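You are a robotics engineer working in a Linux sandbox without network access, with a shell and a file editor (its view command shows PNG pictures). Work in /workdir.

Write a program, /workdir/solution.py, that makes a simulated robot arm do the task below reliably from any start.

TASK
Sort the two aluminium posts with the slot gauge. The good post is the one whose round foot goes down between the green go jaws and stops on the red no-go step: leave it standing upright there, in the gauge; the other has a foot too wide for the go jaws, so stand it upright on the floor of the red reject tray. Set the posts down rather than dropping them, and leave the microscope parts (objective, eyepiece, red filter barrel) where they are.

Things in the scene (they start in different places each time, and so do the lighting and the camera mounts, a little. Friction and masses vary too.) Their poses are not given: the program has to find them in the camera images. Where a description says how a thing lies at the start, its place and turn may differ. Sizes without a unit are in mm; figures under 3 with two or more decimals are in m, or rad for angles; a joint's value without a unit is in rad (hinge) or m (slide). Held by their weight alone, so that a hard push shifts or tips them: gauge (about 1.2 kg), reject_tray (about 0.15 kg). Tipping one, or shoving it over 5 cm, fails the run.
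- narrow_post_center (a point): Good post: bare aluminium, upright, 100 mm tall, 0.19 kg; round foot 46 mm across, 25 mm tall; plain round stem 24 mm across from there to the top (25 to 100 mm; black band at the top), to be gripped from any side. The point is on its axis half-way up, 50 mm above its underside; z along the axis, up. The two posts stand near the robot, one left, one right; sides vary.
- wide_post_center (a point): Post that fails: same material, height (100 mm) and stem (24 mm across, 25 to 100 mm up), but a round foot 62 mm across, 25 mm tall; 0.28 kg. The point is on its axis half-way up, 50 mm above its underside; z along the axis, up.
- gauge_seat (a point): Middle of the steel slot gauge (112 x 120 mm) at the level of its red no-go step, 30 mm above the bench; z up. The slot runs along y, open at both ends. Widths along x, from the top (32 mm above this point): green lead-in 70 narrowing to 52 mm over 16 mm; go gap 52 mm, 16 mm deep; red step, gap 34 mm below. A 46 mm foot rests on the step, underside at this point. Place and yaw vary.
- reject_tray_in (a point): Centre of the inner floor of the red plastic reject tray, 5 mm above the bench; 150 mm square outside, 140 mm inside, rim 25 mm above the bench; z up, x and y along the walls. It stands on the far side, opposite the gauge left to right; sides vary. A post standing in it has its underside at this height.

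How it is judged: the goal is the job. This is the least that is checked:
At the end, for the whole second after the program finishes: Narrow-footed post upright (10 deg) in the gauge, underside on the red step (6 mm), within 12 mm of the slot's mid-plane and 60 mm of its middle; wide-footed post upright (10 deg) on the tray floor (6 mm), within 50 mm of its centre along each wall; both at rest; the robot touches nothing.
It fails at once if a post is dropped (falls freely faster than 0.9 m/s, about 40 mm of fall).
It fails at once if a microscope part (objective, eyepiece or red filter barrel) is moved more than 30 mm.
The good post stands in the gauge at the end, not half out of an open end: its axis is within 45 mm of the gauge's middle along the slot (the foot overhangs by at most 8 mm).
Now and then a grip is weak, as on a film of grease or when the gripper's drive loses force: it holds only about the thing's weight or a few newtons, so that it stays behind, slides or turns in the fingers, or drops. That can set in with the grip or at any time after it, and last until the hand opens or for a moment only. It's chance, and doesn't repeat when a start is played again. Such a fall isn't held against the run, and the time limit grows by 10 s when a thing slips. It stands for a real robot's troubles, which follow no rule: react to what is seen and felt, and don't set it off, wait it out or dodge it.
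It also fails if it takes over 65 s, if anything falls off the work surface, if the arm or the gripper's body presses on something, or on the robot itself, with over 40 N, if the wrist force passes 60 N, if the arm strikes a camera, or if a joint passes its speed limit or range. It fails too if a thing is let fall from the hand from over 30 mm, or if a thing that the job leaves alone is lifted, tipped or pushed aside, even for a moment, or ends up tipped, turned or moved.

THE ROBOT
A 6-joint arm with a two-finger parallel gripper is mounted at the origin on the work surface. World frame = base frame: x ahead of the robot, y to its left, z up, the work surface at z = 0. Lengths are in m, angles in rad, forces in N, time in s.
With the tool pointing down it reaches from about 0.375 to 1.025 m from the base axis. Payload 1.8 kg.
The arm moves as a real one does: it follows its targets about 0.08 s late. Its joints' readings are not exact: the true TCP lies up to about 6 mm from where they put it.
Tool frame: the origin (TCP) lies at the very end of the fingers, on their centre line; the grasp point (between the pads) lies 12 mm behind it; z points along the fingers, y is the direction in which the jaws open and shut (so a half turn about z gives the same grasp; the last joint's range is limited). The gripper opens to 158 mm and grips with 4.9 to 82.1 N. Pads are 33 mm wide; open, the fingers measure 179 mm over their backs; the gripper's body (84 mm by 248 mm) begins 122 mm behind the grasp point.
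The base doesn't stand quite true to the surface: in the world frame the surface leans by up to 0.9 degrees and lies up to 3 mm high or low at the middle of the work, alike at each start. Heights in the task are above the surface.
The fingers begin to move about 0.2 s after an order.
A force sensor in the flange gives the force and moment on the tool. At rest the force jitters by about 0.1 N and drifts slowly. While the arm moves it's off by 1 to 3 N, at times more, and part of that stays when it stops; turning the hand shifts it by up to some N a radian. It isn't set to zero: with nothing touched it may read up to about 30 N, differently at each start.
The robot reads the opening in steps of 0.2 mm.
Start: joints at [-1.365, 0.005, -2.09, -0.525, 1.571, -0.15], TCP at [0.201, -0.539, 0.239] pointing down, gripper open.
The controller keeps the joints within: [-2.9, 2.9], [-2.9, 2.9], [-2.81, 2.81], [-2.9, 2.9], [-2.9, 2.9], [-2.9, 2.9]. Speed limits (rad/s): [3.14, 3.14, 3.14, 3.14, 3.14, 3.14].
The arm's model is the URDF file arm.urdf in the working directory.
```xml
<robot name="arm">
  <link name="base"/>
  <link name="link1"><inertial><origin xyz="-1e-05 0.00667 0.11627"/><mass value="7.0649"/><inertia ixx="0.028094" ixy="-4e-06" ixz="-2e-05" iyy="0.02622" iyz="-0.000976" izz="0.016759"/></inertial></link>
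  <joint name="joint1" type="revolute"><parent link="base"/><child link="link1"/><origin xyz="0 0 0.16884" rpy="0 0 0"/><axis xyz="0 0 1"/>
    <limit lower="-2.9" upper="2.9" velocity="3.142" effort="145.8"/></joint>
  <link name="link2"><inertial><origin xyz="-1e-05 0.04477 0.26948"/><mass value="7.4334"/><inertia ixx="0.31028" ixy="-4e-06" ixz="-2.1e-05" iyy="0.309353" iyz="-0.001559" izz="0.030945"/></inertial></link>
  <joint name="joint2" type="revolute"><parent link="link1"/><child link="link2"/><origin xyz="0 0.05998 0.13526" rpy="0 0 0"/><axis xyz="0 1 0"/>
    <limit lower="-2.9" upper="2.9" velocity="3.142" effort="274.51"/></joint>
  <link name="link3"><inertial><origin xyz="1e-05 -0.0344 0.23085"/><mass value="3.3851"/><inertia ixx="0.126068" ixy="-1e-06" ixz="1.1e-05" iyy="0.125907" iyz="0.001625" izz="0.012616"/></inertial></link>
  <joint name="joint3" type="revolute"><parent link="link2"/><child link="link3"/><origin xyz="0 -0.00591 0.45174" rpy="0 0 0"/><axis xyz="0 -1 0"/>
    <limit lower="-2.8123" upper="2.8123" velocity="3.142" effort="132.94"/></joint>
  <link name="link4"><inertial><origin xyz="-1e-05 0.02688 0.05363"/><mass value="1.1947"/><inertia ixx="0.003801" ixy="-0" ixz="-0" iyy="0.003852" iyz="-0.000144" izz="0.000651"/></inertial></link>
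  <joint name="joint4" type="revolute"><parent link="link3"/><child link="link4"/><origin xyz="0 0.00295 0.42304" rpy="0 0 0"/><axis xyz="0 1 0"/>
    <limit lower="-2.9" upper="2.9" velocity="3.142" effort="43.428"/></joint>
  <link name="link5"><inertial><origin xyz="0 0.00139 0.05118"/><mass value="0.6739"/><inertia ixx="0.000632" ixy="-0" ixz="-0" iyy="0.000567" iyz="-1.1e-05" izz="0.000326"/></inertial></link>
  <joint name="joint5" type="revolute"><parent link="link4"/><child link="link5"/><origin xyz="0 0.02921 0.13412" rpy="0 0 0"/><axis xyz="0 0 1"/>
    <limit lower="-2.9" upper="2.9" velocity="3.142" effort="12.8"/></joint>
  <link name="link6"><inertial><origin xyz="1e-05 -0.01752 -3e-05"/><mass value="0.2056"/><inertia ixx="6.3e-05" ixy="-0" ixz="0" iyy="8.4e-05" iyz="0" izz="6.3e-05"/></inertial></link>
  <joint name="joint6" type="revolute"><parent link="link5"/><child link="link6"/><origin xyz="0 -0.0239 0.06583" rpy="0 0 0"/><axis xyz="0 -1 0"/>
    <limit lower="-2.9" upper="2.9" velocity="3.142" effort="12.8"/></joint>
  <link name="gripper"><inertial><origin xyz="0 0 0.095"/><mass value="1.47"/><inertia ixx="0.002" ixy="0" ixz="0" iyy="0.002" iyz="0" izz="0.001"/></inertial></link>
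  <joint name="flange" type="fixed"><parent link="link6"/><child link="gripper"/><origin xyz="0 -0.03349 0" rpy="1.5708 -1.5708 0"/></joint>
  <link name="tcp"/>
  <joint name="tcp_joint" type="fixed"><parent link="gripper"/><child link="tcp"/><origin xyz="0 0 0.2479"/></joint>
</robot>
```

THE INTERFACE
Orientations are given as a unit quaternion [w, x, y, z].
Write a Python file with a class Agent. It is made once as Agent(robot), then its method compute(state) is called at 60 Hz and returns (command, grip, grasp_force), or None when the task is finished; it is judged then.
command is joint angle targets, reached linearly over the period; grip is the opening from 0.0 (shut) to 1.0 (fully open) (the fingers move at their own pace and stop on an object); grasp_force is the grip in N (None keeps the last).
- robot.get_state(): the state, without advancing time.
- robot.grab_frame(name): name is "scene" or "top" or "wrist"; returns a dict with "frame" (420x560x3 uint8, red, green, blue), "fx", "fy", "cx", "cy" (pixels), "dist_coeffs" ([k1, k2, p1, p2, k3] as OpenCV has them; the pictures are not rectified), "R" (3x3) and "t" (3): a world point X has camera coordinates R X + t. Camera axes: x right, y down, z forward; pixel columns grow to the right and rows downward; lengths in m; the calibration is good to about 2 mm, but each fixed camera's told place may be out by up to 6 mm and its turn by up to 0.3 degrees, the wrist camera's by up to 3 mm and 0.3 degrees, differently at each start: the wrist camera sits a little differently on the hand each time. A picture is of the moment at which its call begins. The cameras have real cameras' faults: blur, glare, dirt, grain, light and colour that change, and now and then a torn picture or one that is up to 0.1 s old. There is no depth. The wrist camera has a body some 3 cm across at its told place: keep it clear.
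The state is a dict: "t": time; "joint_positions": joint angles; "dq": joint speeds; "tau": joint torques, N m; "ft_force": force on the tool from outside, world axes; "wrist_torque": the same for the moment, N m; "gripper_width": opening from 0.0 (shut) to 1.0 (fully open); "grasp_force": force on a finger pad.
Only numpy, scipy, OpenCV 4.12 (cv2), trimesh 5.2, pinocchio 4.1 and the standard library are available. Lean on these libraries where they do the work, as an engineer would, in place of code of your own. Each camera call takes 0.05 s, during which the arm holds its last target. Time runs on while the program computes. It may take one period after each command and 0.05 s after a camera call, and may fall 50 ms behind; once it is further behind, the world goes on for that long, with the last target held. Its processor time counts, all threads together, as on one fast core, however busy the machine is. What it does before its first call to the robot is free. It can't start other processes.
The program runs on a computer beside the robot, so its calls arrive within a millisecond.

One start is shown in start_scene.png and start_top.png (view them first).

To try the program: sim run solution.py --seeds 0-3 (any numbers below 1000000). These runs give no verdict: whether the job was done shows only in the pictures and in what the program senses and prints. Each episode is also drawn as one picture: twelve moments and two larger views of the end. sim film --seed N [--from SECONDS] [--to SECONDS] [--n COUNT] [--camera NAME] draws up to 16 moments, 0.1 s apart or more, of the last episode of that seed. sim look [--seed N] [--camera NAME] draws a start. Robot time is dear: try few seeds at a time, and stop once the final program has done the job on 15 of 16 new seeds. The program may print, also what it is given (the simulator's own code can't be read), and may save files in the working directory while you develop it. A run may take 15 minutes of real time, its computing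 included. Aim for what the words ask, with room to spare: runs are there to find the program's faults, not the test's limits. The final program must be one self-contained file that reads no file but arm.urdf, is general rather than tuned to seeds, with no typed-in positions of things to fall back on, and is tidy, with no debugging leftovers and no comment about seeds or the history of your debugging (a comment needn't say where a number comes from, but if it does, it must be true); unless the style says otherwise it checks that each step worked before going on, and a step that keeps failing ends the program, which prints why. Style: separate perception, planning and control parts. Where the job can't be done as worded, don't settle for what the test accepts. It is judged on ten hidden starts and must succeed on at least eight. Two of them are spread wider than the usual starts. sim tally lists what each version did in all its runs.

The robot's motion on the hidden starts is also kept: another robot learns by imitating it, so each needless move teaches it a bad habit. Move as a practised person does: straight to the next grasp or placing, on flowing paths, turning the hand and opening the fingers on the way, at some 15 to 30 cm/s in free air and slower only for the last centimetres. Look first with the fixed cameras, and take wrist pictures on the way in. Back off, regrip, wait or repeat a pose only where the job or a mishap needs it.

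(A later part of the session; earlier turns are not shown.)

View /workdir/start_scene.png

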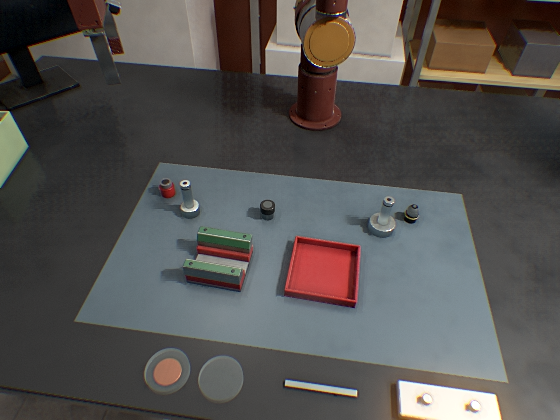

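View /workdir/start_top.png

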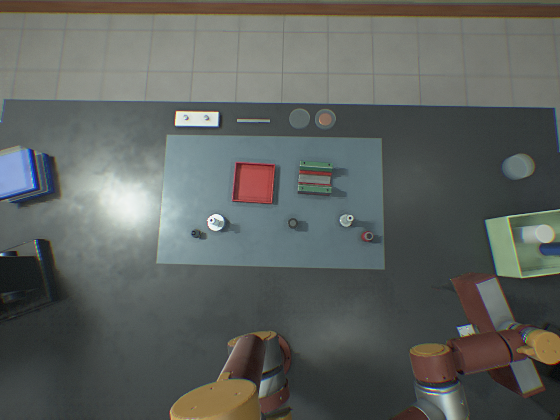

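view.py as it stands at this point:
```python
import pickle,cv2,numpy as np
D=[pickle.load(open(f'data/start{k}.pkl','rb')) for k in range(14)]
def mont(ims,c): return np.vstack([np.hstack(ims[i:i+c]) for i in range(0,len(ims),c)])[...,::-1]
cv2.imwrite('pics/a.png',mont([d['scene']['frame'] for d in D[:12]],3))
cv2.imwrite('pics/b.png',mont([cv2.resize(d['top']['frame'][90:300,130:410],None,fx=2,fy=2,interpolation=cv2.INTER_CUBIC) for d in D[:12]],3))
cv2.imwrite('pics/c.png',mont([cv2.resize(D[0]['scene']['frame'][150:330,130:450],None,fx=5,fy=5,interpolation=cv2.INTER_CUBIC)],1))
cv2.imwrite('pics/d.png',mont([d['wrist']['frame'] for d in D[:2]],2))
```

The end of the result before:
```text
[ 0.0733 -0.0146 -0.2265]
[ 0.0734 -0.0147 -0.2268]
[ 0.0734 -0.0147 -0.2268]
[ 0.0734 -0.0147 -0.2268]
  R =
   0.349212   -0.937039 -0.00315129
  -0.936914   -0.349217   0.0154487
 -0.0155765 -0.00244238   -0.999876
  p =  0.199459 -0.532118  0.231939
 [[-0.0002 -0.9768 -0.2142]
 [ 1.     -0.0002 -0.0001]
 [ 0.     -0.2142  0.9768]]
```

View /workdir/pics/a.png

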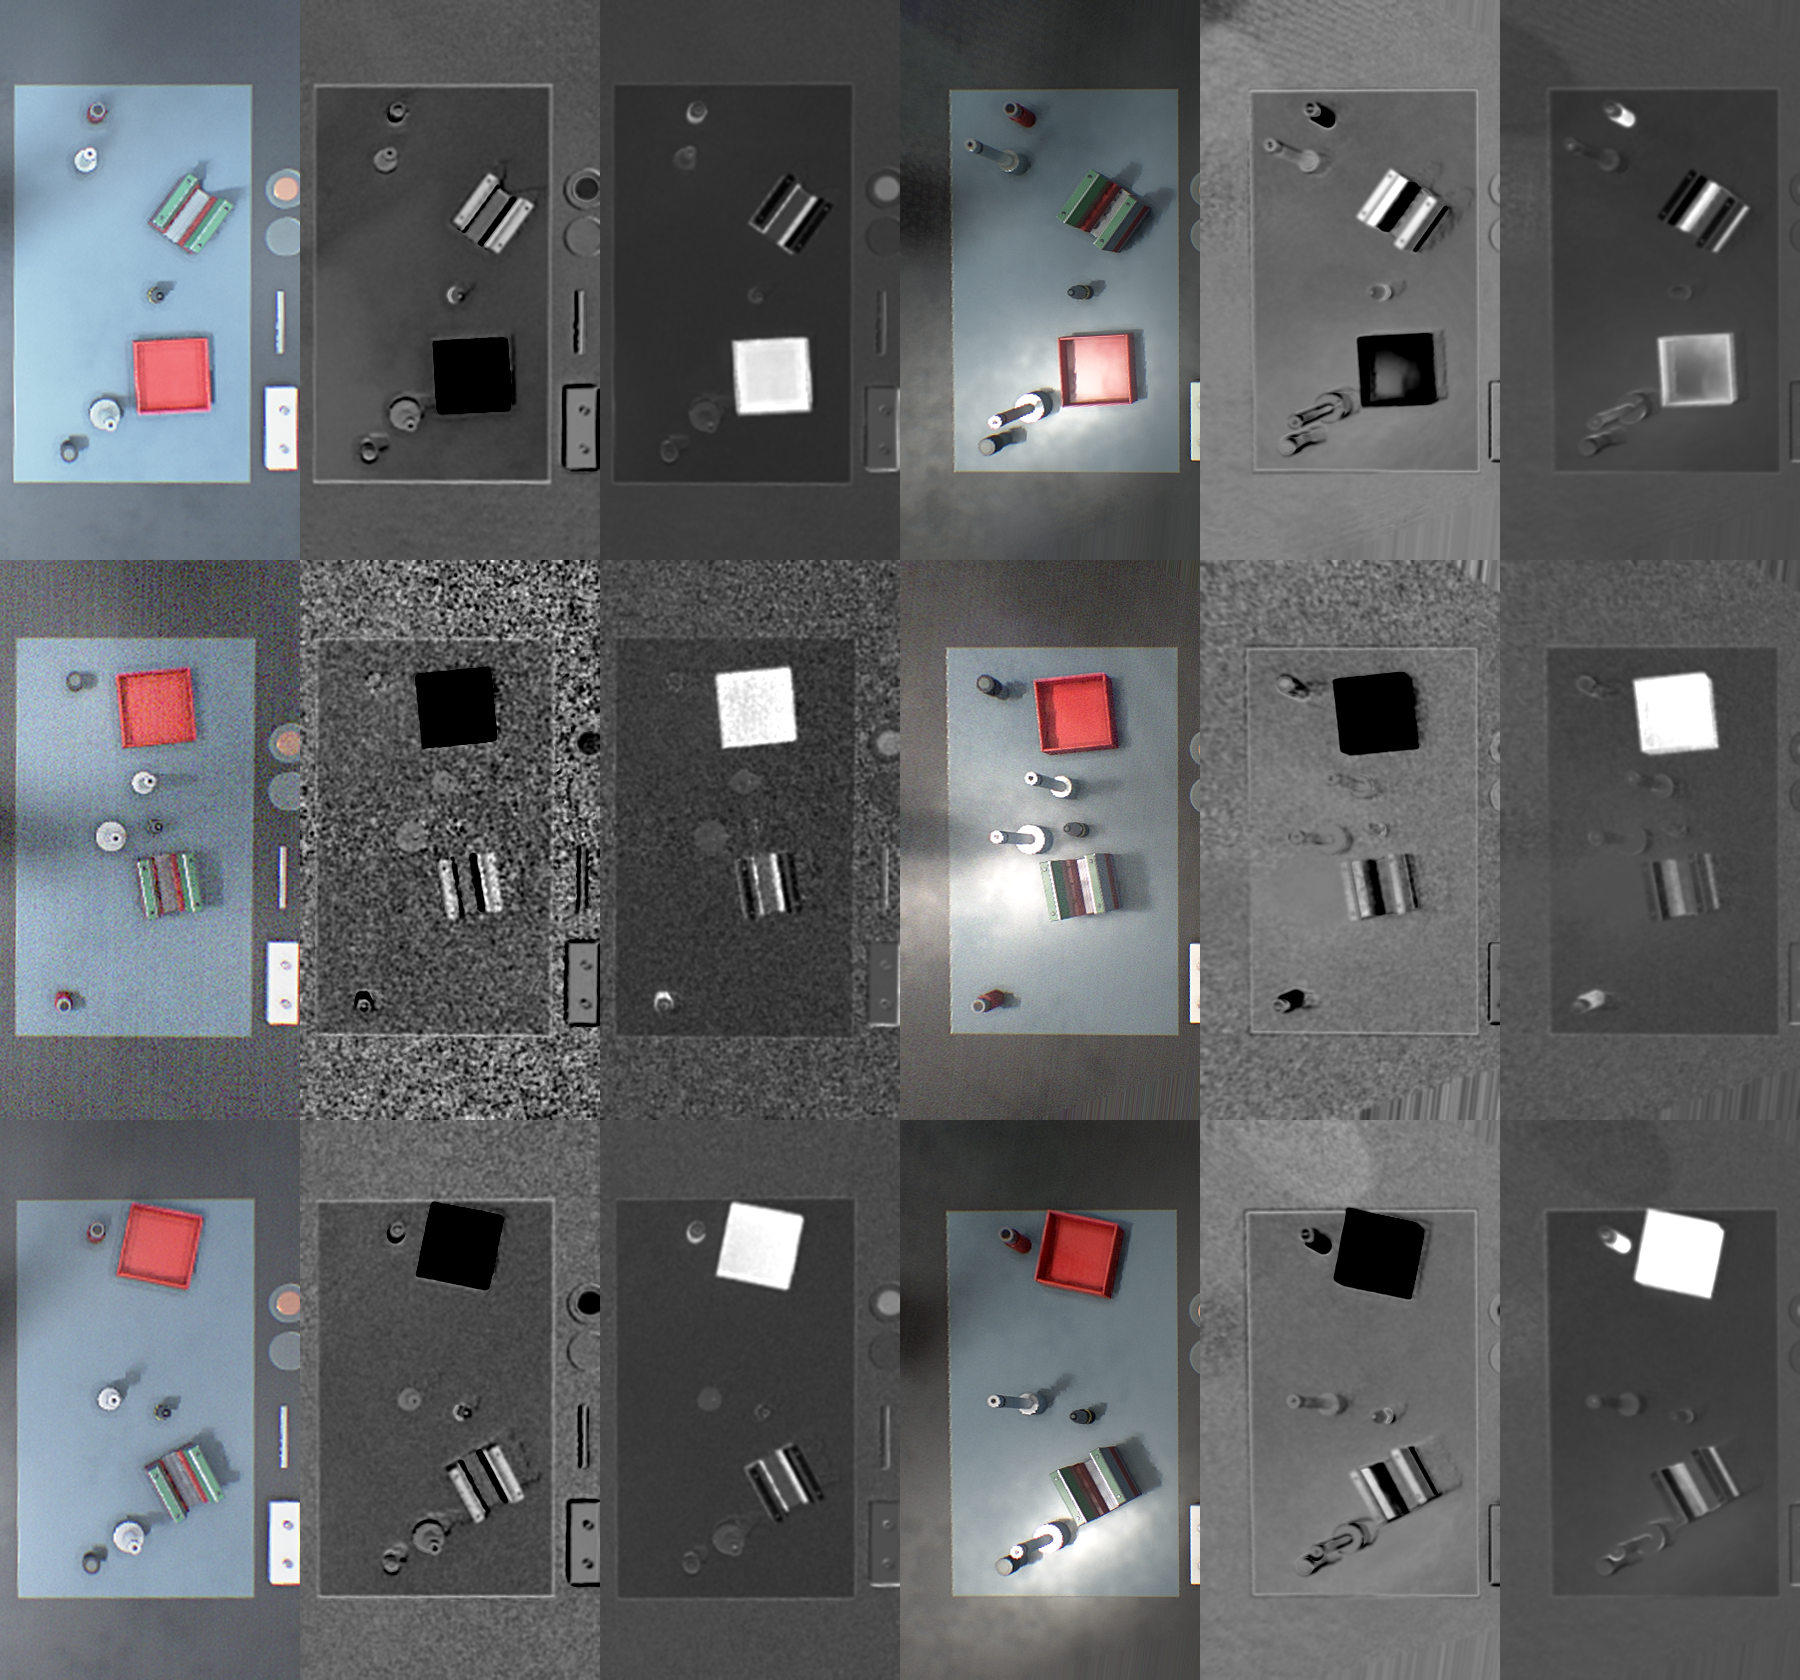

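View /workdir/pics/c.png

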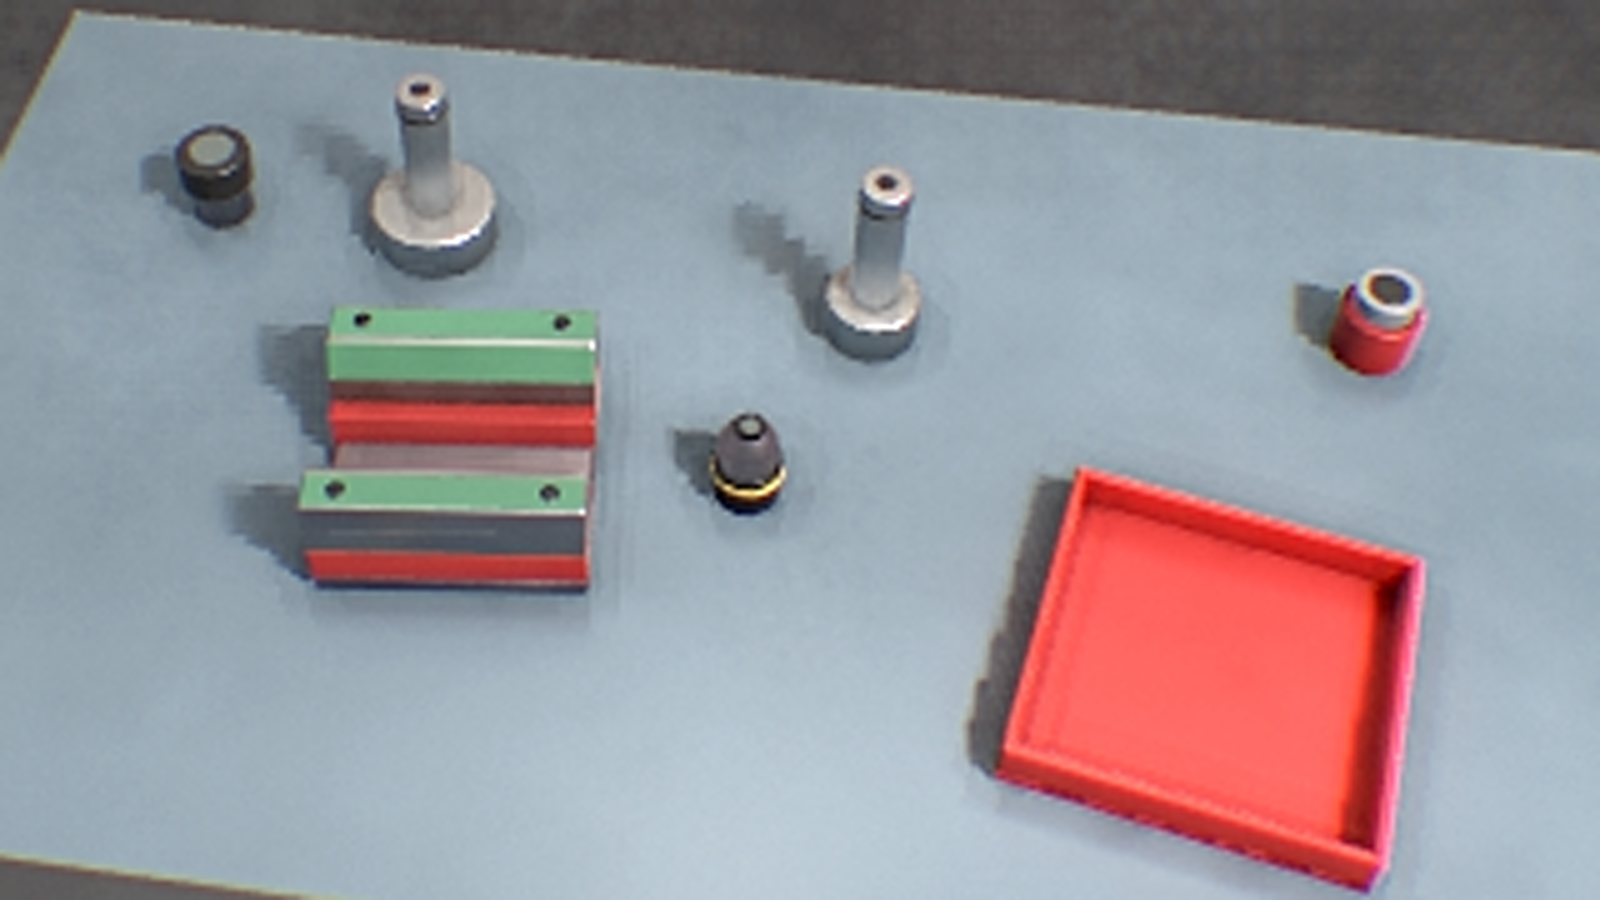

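```bash
cd /workdir; mkdir -p src; cat > src/a_head.py <<'E'
"""Sort two posts with a slot gauge: the good one into the gauge, the other into the reject tray.

Perception turns pictures into poses, planning turns poses into paths, control follows paths and
feels for contact, and the task ties the three together. Units are m, rad, N and s.
"""
from dataclasses import dataclass

import cv2
import numpy as np
import pinocchio as pin
from scipy import ndimage
from scipy.spatial.transform import Rotation

cv2.setNumThreads(1)

PERIOD = 1 / 60
UP = np.array([0.0, 0.0, 1.0])

POST_HEIGHT = 0.100
FOOT_HEIGHT = 0.025
STEM_RADIUS = 0.012
BORE_RADIUS = 0.0045
NARROW, WIDE = 0.023, 0.031         # foot radii

GAUGE_HALF = (0.056, 0.060)         # across and along the slot
GAUGE_TOP = 0.062
GAUGE_SEAT = 0.030
TRAY_HALF = 0.075
TRAY_RIM = 0.025
TRAY_FLOOR = 0.005
PART_RADIUS = 0.020                 # envelope of a microscope part
PART_HEIGHT = 0.055

REACH = (0.33, 1.0)
FULL_OPENING = 0.158


class Failure(Exception):
    """A step could not be done; the message says why."""


def unit(v):
    return v / (np.linalg.norm(v, axis=-1, keepdims=True) + 1e-12)


def heading(angle):
    return np.array([np.cos(angle), np.sin(angle), 0.0])


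def turn_z(angle):
    return np.column_stack([heading(angle), heading(angle + np.pi / 2), UP])


def wrap(angle, period=2 * np.pi):
    return (angle + period / 2) % period - period / 2


E
cat > src/b_see.py <<'E'
# ================================================================== perception

class Grid:
    """A horizontal raster; columns run along world x and rows along world y."""

    def __init__(self, low, high, cell):
        self.low, self.cell = np.asarray(low, float), cell
        self.size = tuple(int(n) for n in np.round((np.asarray(high) - self.low) / cell) + 1)
        self.xy = self.low + cell * np.dstack(np.meshgrid(*map(np.arange, self.size)))

    @classmethod
    def workspace(cls, cell):
        return cls((0.26, -0.56), (0.90, 0.56), cell)

    def stencil(self, half, yaw=0.0):
        """Coordinates of a square filter's cells, in a frame turned by yaw."""
        n = int(np.ceil(half / self.cell))
        x, y = np.meshgrid(*[np.arange(-n, n + 1, dtype=np.float32) * self.cell] * 2)
        c, s = float(np.cos(yaw)), float(np.sin(yaw))
        return c * x + s * y, c * y - s * x

    def distance(self, point):
        return np.hypot(self.xy[..., 0] - point[0], self.xy[..., 1] - point[1])

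    def peak(self, score):
        index = np.unravel_index(np.argmax(score), score.shape)
        return self.xy[index].copy(), float(score[index])

    def agree(self, scores, slack=0.008):
        """Mean of several cameras' score maps, forgiving their calibration errors."""
        box = np.ones((2 * round(slack / self.cell) + 1,) * 2, np.uint8)
        return sum(0.9 * cv2.dilate(s, box) + 0.1 * s for s in scores) / len(scores)

    def blend(self, scores, near):
        """Weighted mean of each camera's own peak close to a place."""
        close = self.distance(near) < 0.02
        places, values = zip(*(self.peak(np.where(close, s, -np.inf)) for s in scores))
        return np.average(places, axis=0, weights=np.maximum(values, 1e-6))


class View:
    """One calibrated picture."""

    def __init__(self, shot):
        self.image = np.asarray(shot["frame"], np.float32)
        self.R, self.t = np.asarray(shot["R"], float), np.asarray(shot["t"], float)
        self.K = np.array([[shot["fx"], 0, shot["cx"]], [0, shot["fy"], shot["cy"]], [0, 0, 1.0]])
        self.distortion = np.asarray(shot["dist_coeffs"], float)
        self.eye = -self.R.T @ self.t

    def project(self, points):
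        local = points.reshape(-1, 3) @ self.R.T + self.t
        pixels = cv2.projectPoints(local, np.zeros(3), np.zeros(3), self.K, self.distortion)[0]
        return pixels.reshape(*points.shape[:-1], 2)

    def plan(self, grid, height):
        """The picture resampled onto the grid laid at the given height."""
        to_camera = np.column_stack([self.R[:, :2] * grid.cell, self.R @ [*grid.low, height] + self.t])
        maps = cv2.initUndistortRectifyMap(self.K, self.distortion, np.linalg.inv(to_camera),
                                           np.eye(3), grid.size, cv2.CV_32FC1)
        return cv2.remap(self.image, *maps, cv2.INTER_LINEAR, borderMode=cv2.BORDER_REPLICATE)


def correlate(image, kernel):
    return cv2.filter2D(image, -1, kernel.astype(np.float32), borderType=cv2.BORDER_REPLICATE)


def contrast(inside, outside):
    """Filter giving the mean over one region less the mean over another."""
    return inside / inside.sum() - outside / outside.sum()


def tints(plan):
    """How red and how green each cell is, whatever its brightness."""
    r, g, b = cv2.split(cv2.GaussianBlur(plan, (0, 0), 0.7))
    total = r + g + b + 60
    return (r - g) / total, (g - np.maximum(r, b)) / total


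def find_turned(grid, images, kernel_for, period):
    """Place, yaw and score of the best match of a turnable template in several plan views."""
    best = None
    for yaw in np.arange(-period / 2, period / 2, np.radians(7.5)):
        kernel = kernel_for(yaw)
        scores = [correlate(image, kernel) for image in images]
        place, value = grid.peak(grid.agree(scores))
        if best is None or value > best[0]:
            best = value, yaw, place, scores
    value, yaw, place, scores = best
    return grid.blend(scores, place), yaw, value


def find_tray(views):
    """The tray is a red square."""
    grid = Grid.workspace(0.005)

    def kernel_for(yaw):
        size = np.maximum(*np.abs(grid.stencil(0.125, yaw)))
        around = (size > TRAY_HALF + 0.002) & (size < TRAY_HALF + 0.014)
        return (contrast(size < TRAY_HALF, around) + contrast(np.abs(size - 0.069) < 0.006, around)) / 2

    images = [np.clip(tints(v.plan(grid, TRAY_RIM - 0.005))[0] / 0.12, 0, 1) for v in views]
    return find_turned(grid, images, kernel_for, np.pi / 2)


def find_gauge(views):
    """The gauge is two green bars with no green between or around them."""
    grid = Grid.workspace(0.005)

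    def kernel_for(yaw):
        x, y = np.abs(grid.stencil(0.105, yaw))
        bars = (x > 0.030) & (x < GAUGE_HALF[0]) & (y < GAUGE_HALF[1])
        return contrast(bars, (x < 0.070) & (y < 0.076) & ~bars)

    images = [np.clip(tints(v.plan(grid, GAUGE_TOP))[1] / 0.05, -0.3, 1) for v in views]
    return find_turned(grid, images, kernel_for, np.pi)


def edge_directions(channel):
    """Gradient of a plan view, with clear edges scaled to about unit length."""
    smooth = cv2.GaussianBlur(channel, (0, 0), 0.8)
    gx, gy = cv2.Sobel(smooth, -1, 1, 0, scale=1 / 8), cv2.Sobel(smooth, -1, 0, 1, scale=1 / 8)
    size = cv2.magnitude(gx, gy)
    norm = np.sqrt(size ** 2 + (1.5 + 2 * float(np.median(size[::4, ::4]))) ** 2)
    return gx / norm, gy / norm


def disc_score(grid, edges, radius):
    """Near 1 at the centre of a bright disc of this radius, near -1 for a dark one."""
    x, y = grid.stencil(radius + 2 * grid.cell)
    r = np.hypot(x, y) + 1e-9
    ring = np.exp(-((r - radius) / grid.cell) ** 2)
    ring /= ring.sum()
    return -correlate(edges[0], ring * x / r) - correlate(edges[1], ring * y / r)


def post_scores(view, grid, base=0.0):
    """Per foot radius, how much each cell looks like the axis of a post standing at height base."""
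    foot = edge_directions(view.plan(grid, base + FOOT_HEIGHT)[..., 0])
    top = edge_directions(view.plan(grid, base + POST_HEIGHT)[..., 0])
    stem = 0.2 * disc_score(grid, top, STEM_RADIUS) - 0.25 * disc_score(grid, top, BORE_RADIUS)
    stem = cv2.dilate(stem, np.ones((3, 3), np.uint8))
    return {radius: 0.55 * disc_score(grid, foot, radius) + stem for radius in (NARROW, WIDE)}


def part_scores(view, grid):
    """How much each cell looks like a small thing darker than the bench on every side."""
    plan = view.plan(grid, 0.03)
    shade = np.log(plan[..., 1] + plan[..., 2] + 20)
    x, y = grid.stencil(0.045)
    r, side = np.hypot(x, y), np.round(np.arctan2(y, x) / (np.pi / 2)) % 4
    return np.min([correlate(shade, contrast((r > 0.026) & (r < 0.042) & (side == k), r < 0.016))
                   for k in range(4)], axis=0).clip(-0.2, 0.6)
E
cat > t1.py <<'E'
import pickle,time,glob
exec(open('src/a_head.py').read()+open('src/b_see.py').read())
np.set_printoptions(precision=3,suppress=True,linewidth=200)
ims=[]
for k in range(14):
    d=pickle.load(open(f'data/start{k}.pkl','rb')); t=time.process_time()
    V=[View(d['top']),View(d['scene'])]
    tr=find_tray(V); ga=find_gauge(V); t1=time.process_time()
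    g=Grid.workspace(0.002); S=[post_scores(v,g) for v in V]
    print(k,'tray',tr[0],'%.2f %.2f'%tr[1:],'gauge',ga[0],'%.2f %.2f'%ga[1:],'t %.2f %.2f'%(t1-t,time.process_time()-t1))
    im=V[0].plan(g,0.03).astype(np.uint8); px=lambda p:tuple(int(v) for v in np.round((p-g.low)/g.cell))
    P=[]
    for r in (NARROW,WIDE):
        ss=[s[r] for s in S]; a=g.agree(ss); p,v=g.peak(a); p2,v2=g.peak(np.where(g.distance(p)>0.04,a,-1))
        each=[g.peak(np.where(g.distance(p)<0.02,s,-1)) for s in ss]; P.append(p)
        print('    ',r,p,'%.2f next %.2f'%(v,v2),p2,'each %.2f %.2f'%(each[0][1],each[1][1]),each[0][0]-each[1][0])
        cv2.circle(im,px(g.blend(ss,p)),int(r/g.cell),(255,255,0) if r==WIDE else (0,255,0))
    g4=Grid.workspace(0.004); a=g4.agree([part_scores(v,g4) for v in V]); o=[]
    a[g4.distance(ga[0])<0.075]=-1;a[g4.distance(tr[0])<0.09]=-1
    for i in range(5):
        p,v=g4.peak(a); a[g4.distance(p)<0.045]=-1; o.append(v); cv2.circle(im,px(p),10,(255,0,255) if i<3 else (0,0,255))
    print('     parts',np.array(o))
    for b in (tr,ga): cv2.line(im,px(b[0]),px(b[0]+0.07*heading(b[1])[:2]),(0,0,255))
    ims.append(im)
cv2.imwrite('pics/a.png',np.vstack([np.hstack(ims[:7]),np.hstack(ims[7:])])[...,::-1])
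E
OMP_NUM_THREADS=1 python t1.py
```

View /workdir/pics/a.png

```text
0 tray [ 0.688 -0.175] 0.13 0.71 gauge [0.619 0.177] -0.65 0.58 t 0.13 0.11
     0.023 [0.474 0.264] 0.82 next 0.57 [ 0.876 -0.198] each 0.87 0.86 [0.012 0.   ]
     0.031 [ 0.518 -0.166] 0.85 next 0.48 [0.474 0.268] each 0.94 0.90 [0.016 0.002]
     parts [0.536 0.402 0.394 0.389 0.327]
1 tray [0.639 0.196] -0.00 0.71 gauge [ 0.671 -0.138] 0.65 0.76 t 0.12 0.11
     0.023 [ 0.456 -0.25 ] 0.82 next 0.50 [ 0.876 -0.188] each 0.90 0.79 [-0.006  0.006]
     0.031 [0.496 0.278] 0.83 next 0.41 [ 0.868 -0.182] each 0.90 0.84 [-0.01   0.014]
     parts [0.472 0.469 0.396 0.259 0.217]
2 tray [ 0.656 -0.113] -0.26 0.74 gauge [0.642 0.097] -0.52 0.82 t 0.12 0.11
     0.023 [ 0.488 -0.044] 0.81 next 0.48 [ 0.882 -0.192] each 0.86 0.80 [ 0.006 -0.004]
     0.031 [0.562 0.218] 0.89 next 0.41 [ 0.89 -0.18] each 0.89 0.89 [0.004 0.   ]
     parts [0.58  0.479 0.466 0.463 0.375]
3 tray [0.66  0.197] -0.26 0.72 gauge [ 0.61  -0.137] 0.13 0.83 t 0.12 0.10
     0.023 [0.486 0.044] 0.88 next 0.53 [ 0.882 -0.198] each 0.92 0.84 [-0.002 -0.002]
     0.031 [ 0.452 -0.18 ] 0.90 next 0.46 [ 0.884 -0.184] each 0.92 0.89 [ 0.002 -0.006]
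     parts [0.585 0.452 0.438 0.417 0.29 ]
4 tray [0.654 0.158] -0.26 0.79 gauge [ 0.678 -0.163] -0.26 0.64 t 0.13 0.10
     0.023 [0.436 0.06 ] 0.78 next 0.52 [ 0.878 -0.198] each 0.94 0.63 [0.    0.002]
     0.031 [ 0.478 -0.138] 0.87 next 0.43 [ 0.866 -0.19 ] each 0.92 0.83 [0.002 0.004]
     parts [0.532 0.427 0.375 0.355 0.346]
5 tray [ 0.655 -0.127] -0.26 0.71 gauge [0.632 0.11 ] -0.65 0.71 t 0.13 0.10
     0.023 [ 0.456 -0.132] 0.86 next 0.56 [ 0.874 -0.198] each 0.92 0.81 [0.004 0.002]
     0.031 [0.42  0.142] 0.93 next 0.45 [ 0.874 -0.19 ] each 0.91 0.95 [ 0.004 -0.002]
     parts [0.498 0.465 0.43  0.362 0.34 ]
6 tray [ 0.598 -0.275] -0.13 0.66 gauge [0.623 0.09 ] -0.13 0.49 t 0.13 0.10
     0.023 [ 0.574 -0.118] 0.87 next 0.51 [ 0.882 -0.196] each 0.87 0.87 [ 0.    -0.002]
     0.031 [ 0.506 -0.006] 0.84 next 0.42 [ 0.57  -0.112] each 0.86 0.82 [-0.002 -0.002]
     parts [0.518 0.411 0.355 0.343 0.241]
7 tray [ 0.657 -0.293] -0.13 0.49 gauge [0.658 0.295] 0.39 0.79 t 0.13 0.11
     0.023 [0.51  0.178] 0.87 next 0.53 [ 0.88  -0.206] each 0.85 0.94 [-0.01   0.002]
     0.031 [ 0.548 -0.032] 0.93 next 0.47 [0.51  0.178] each 0.93 0.94 [-0.006 -0.002]
     parts [0.45  0.403 0.382 0.37  0.354]
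8 tray [0.672 0.132] 0.26 0.73 gauge [ 0.66  -0.107] -0.39 0.76 t 0.13 0.10
     0.023 [0.452 0.186] 0.89 next 0.57 [ 0.878 -0.196] each 0.87 0.91 [ 0.    -0.002]
     0.031 [ 0.402 -0.208] 0.87 next 0.47 [ 0.878 -0.186] each 0.89 0.89 [ 0.006 -0.004]
     parts [0.46  0.433 0.345 0.299 0.255]
9 tray [0.691 0.195] 0.26 0.79 gauge [ 0.679 -0.109] 0.39 0.77 t 0.13 0.10
     0.023 [ 0.542 -0.162] 0.77 next 0.49 [ 0.88  -0.194] each 0.81 0.81 [ 0.014 -0.002]
     0.031 [0.514 0.084] 0.82 next 0.41 [ 0.882 -0.182] each 0.79 0.91 [0.008 0.   ]
     parts [0.521 0.419 0.388 0.368 0.361]
10 tray [ 0.614 -0.316] 0.26 0.64 gauge [0.657 0.168] -0.52 0.48 t 0.13 0.10
     0.023 [0.502 0.002] 0.87 next 0.55 [ 0.876 -0.196] each 0.91 0.85 [-0.002 -0.006]
     0.031 [0.544 0.288] 0.85 next 0.44 [ 0.878 -0.19 ] each 0.88 0.83 [-0.002 -0.002]
     parts [0.558 0.483 0.405 0.398 0.378]
11 tray [0.537 0.343] -0.26 0.72 gauge [ 0.703 -0.128] -0.52 0.70 t 0.12 0.10
     0.023 [ 0.434 -0.016] 0.85 next 0.53 [ 0.876 -0.196] each 0.91 0.80 [-0.008  0.002]
     0.031 [ 0.426 -0.184] 0.90 next 0.43 [ 0.882 -0.19 ] each 0.85 0.96 [-0.004  0.002]
     parts [0.49  0.415 0.33  0.325 0.31 ]
12 tray [ 0.515 -0.249] -0.26 0.69 gauge [0.586 0.069] -0.65 0.54 t 0.12 0.10
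     0.023 [ 0.426 -0.076] 0.87 next 0.53 [ 0.874 -0.2  ] each 0.89 0.85 [-0.002  0.004]
     0.031 [0.478 0.202] 0.91 next 0.44 [ 0.874 -0.19 ] each 0.90 0.93 [-0.006  0.004]
     parts [0.423 0.385 0.374 0.331 0.303]
13 tray [0.611 0.243] -0.26 0.76 gauge [ 0.532 -0.105] -0.39 0.78 t 0.12 0.10
     0.023 [0.38 0.21] 0.79 next 0.53 [ 0.88  -0.196] each 0.83 0.75 [0.    0.006]
     0.031 [ 0.44  -0.024] 0.83 next 0.47 [0.376 0.212] each 0.81 0.87 [0.006 0.002]
     parts [0.479 0.364 0.363 0.304 0.292]
```

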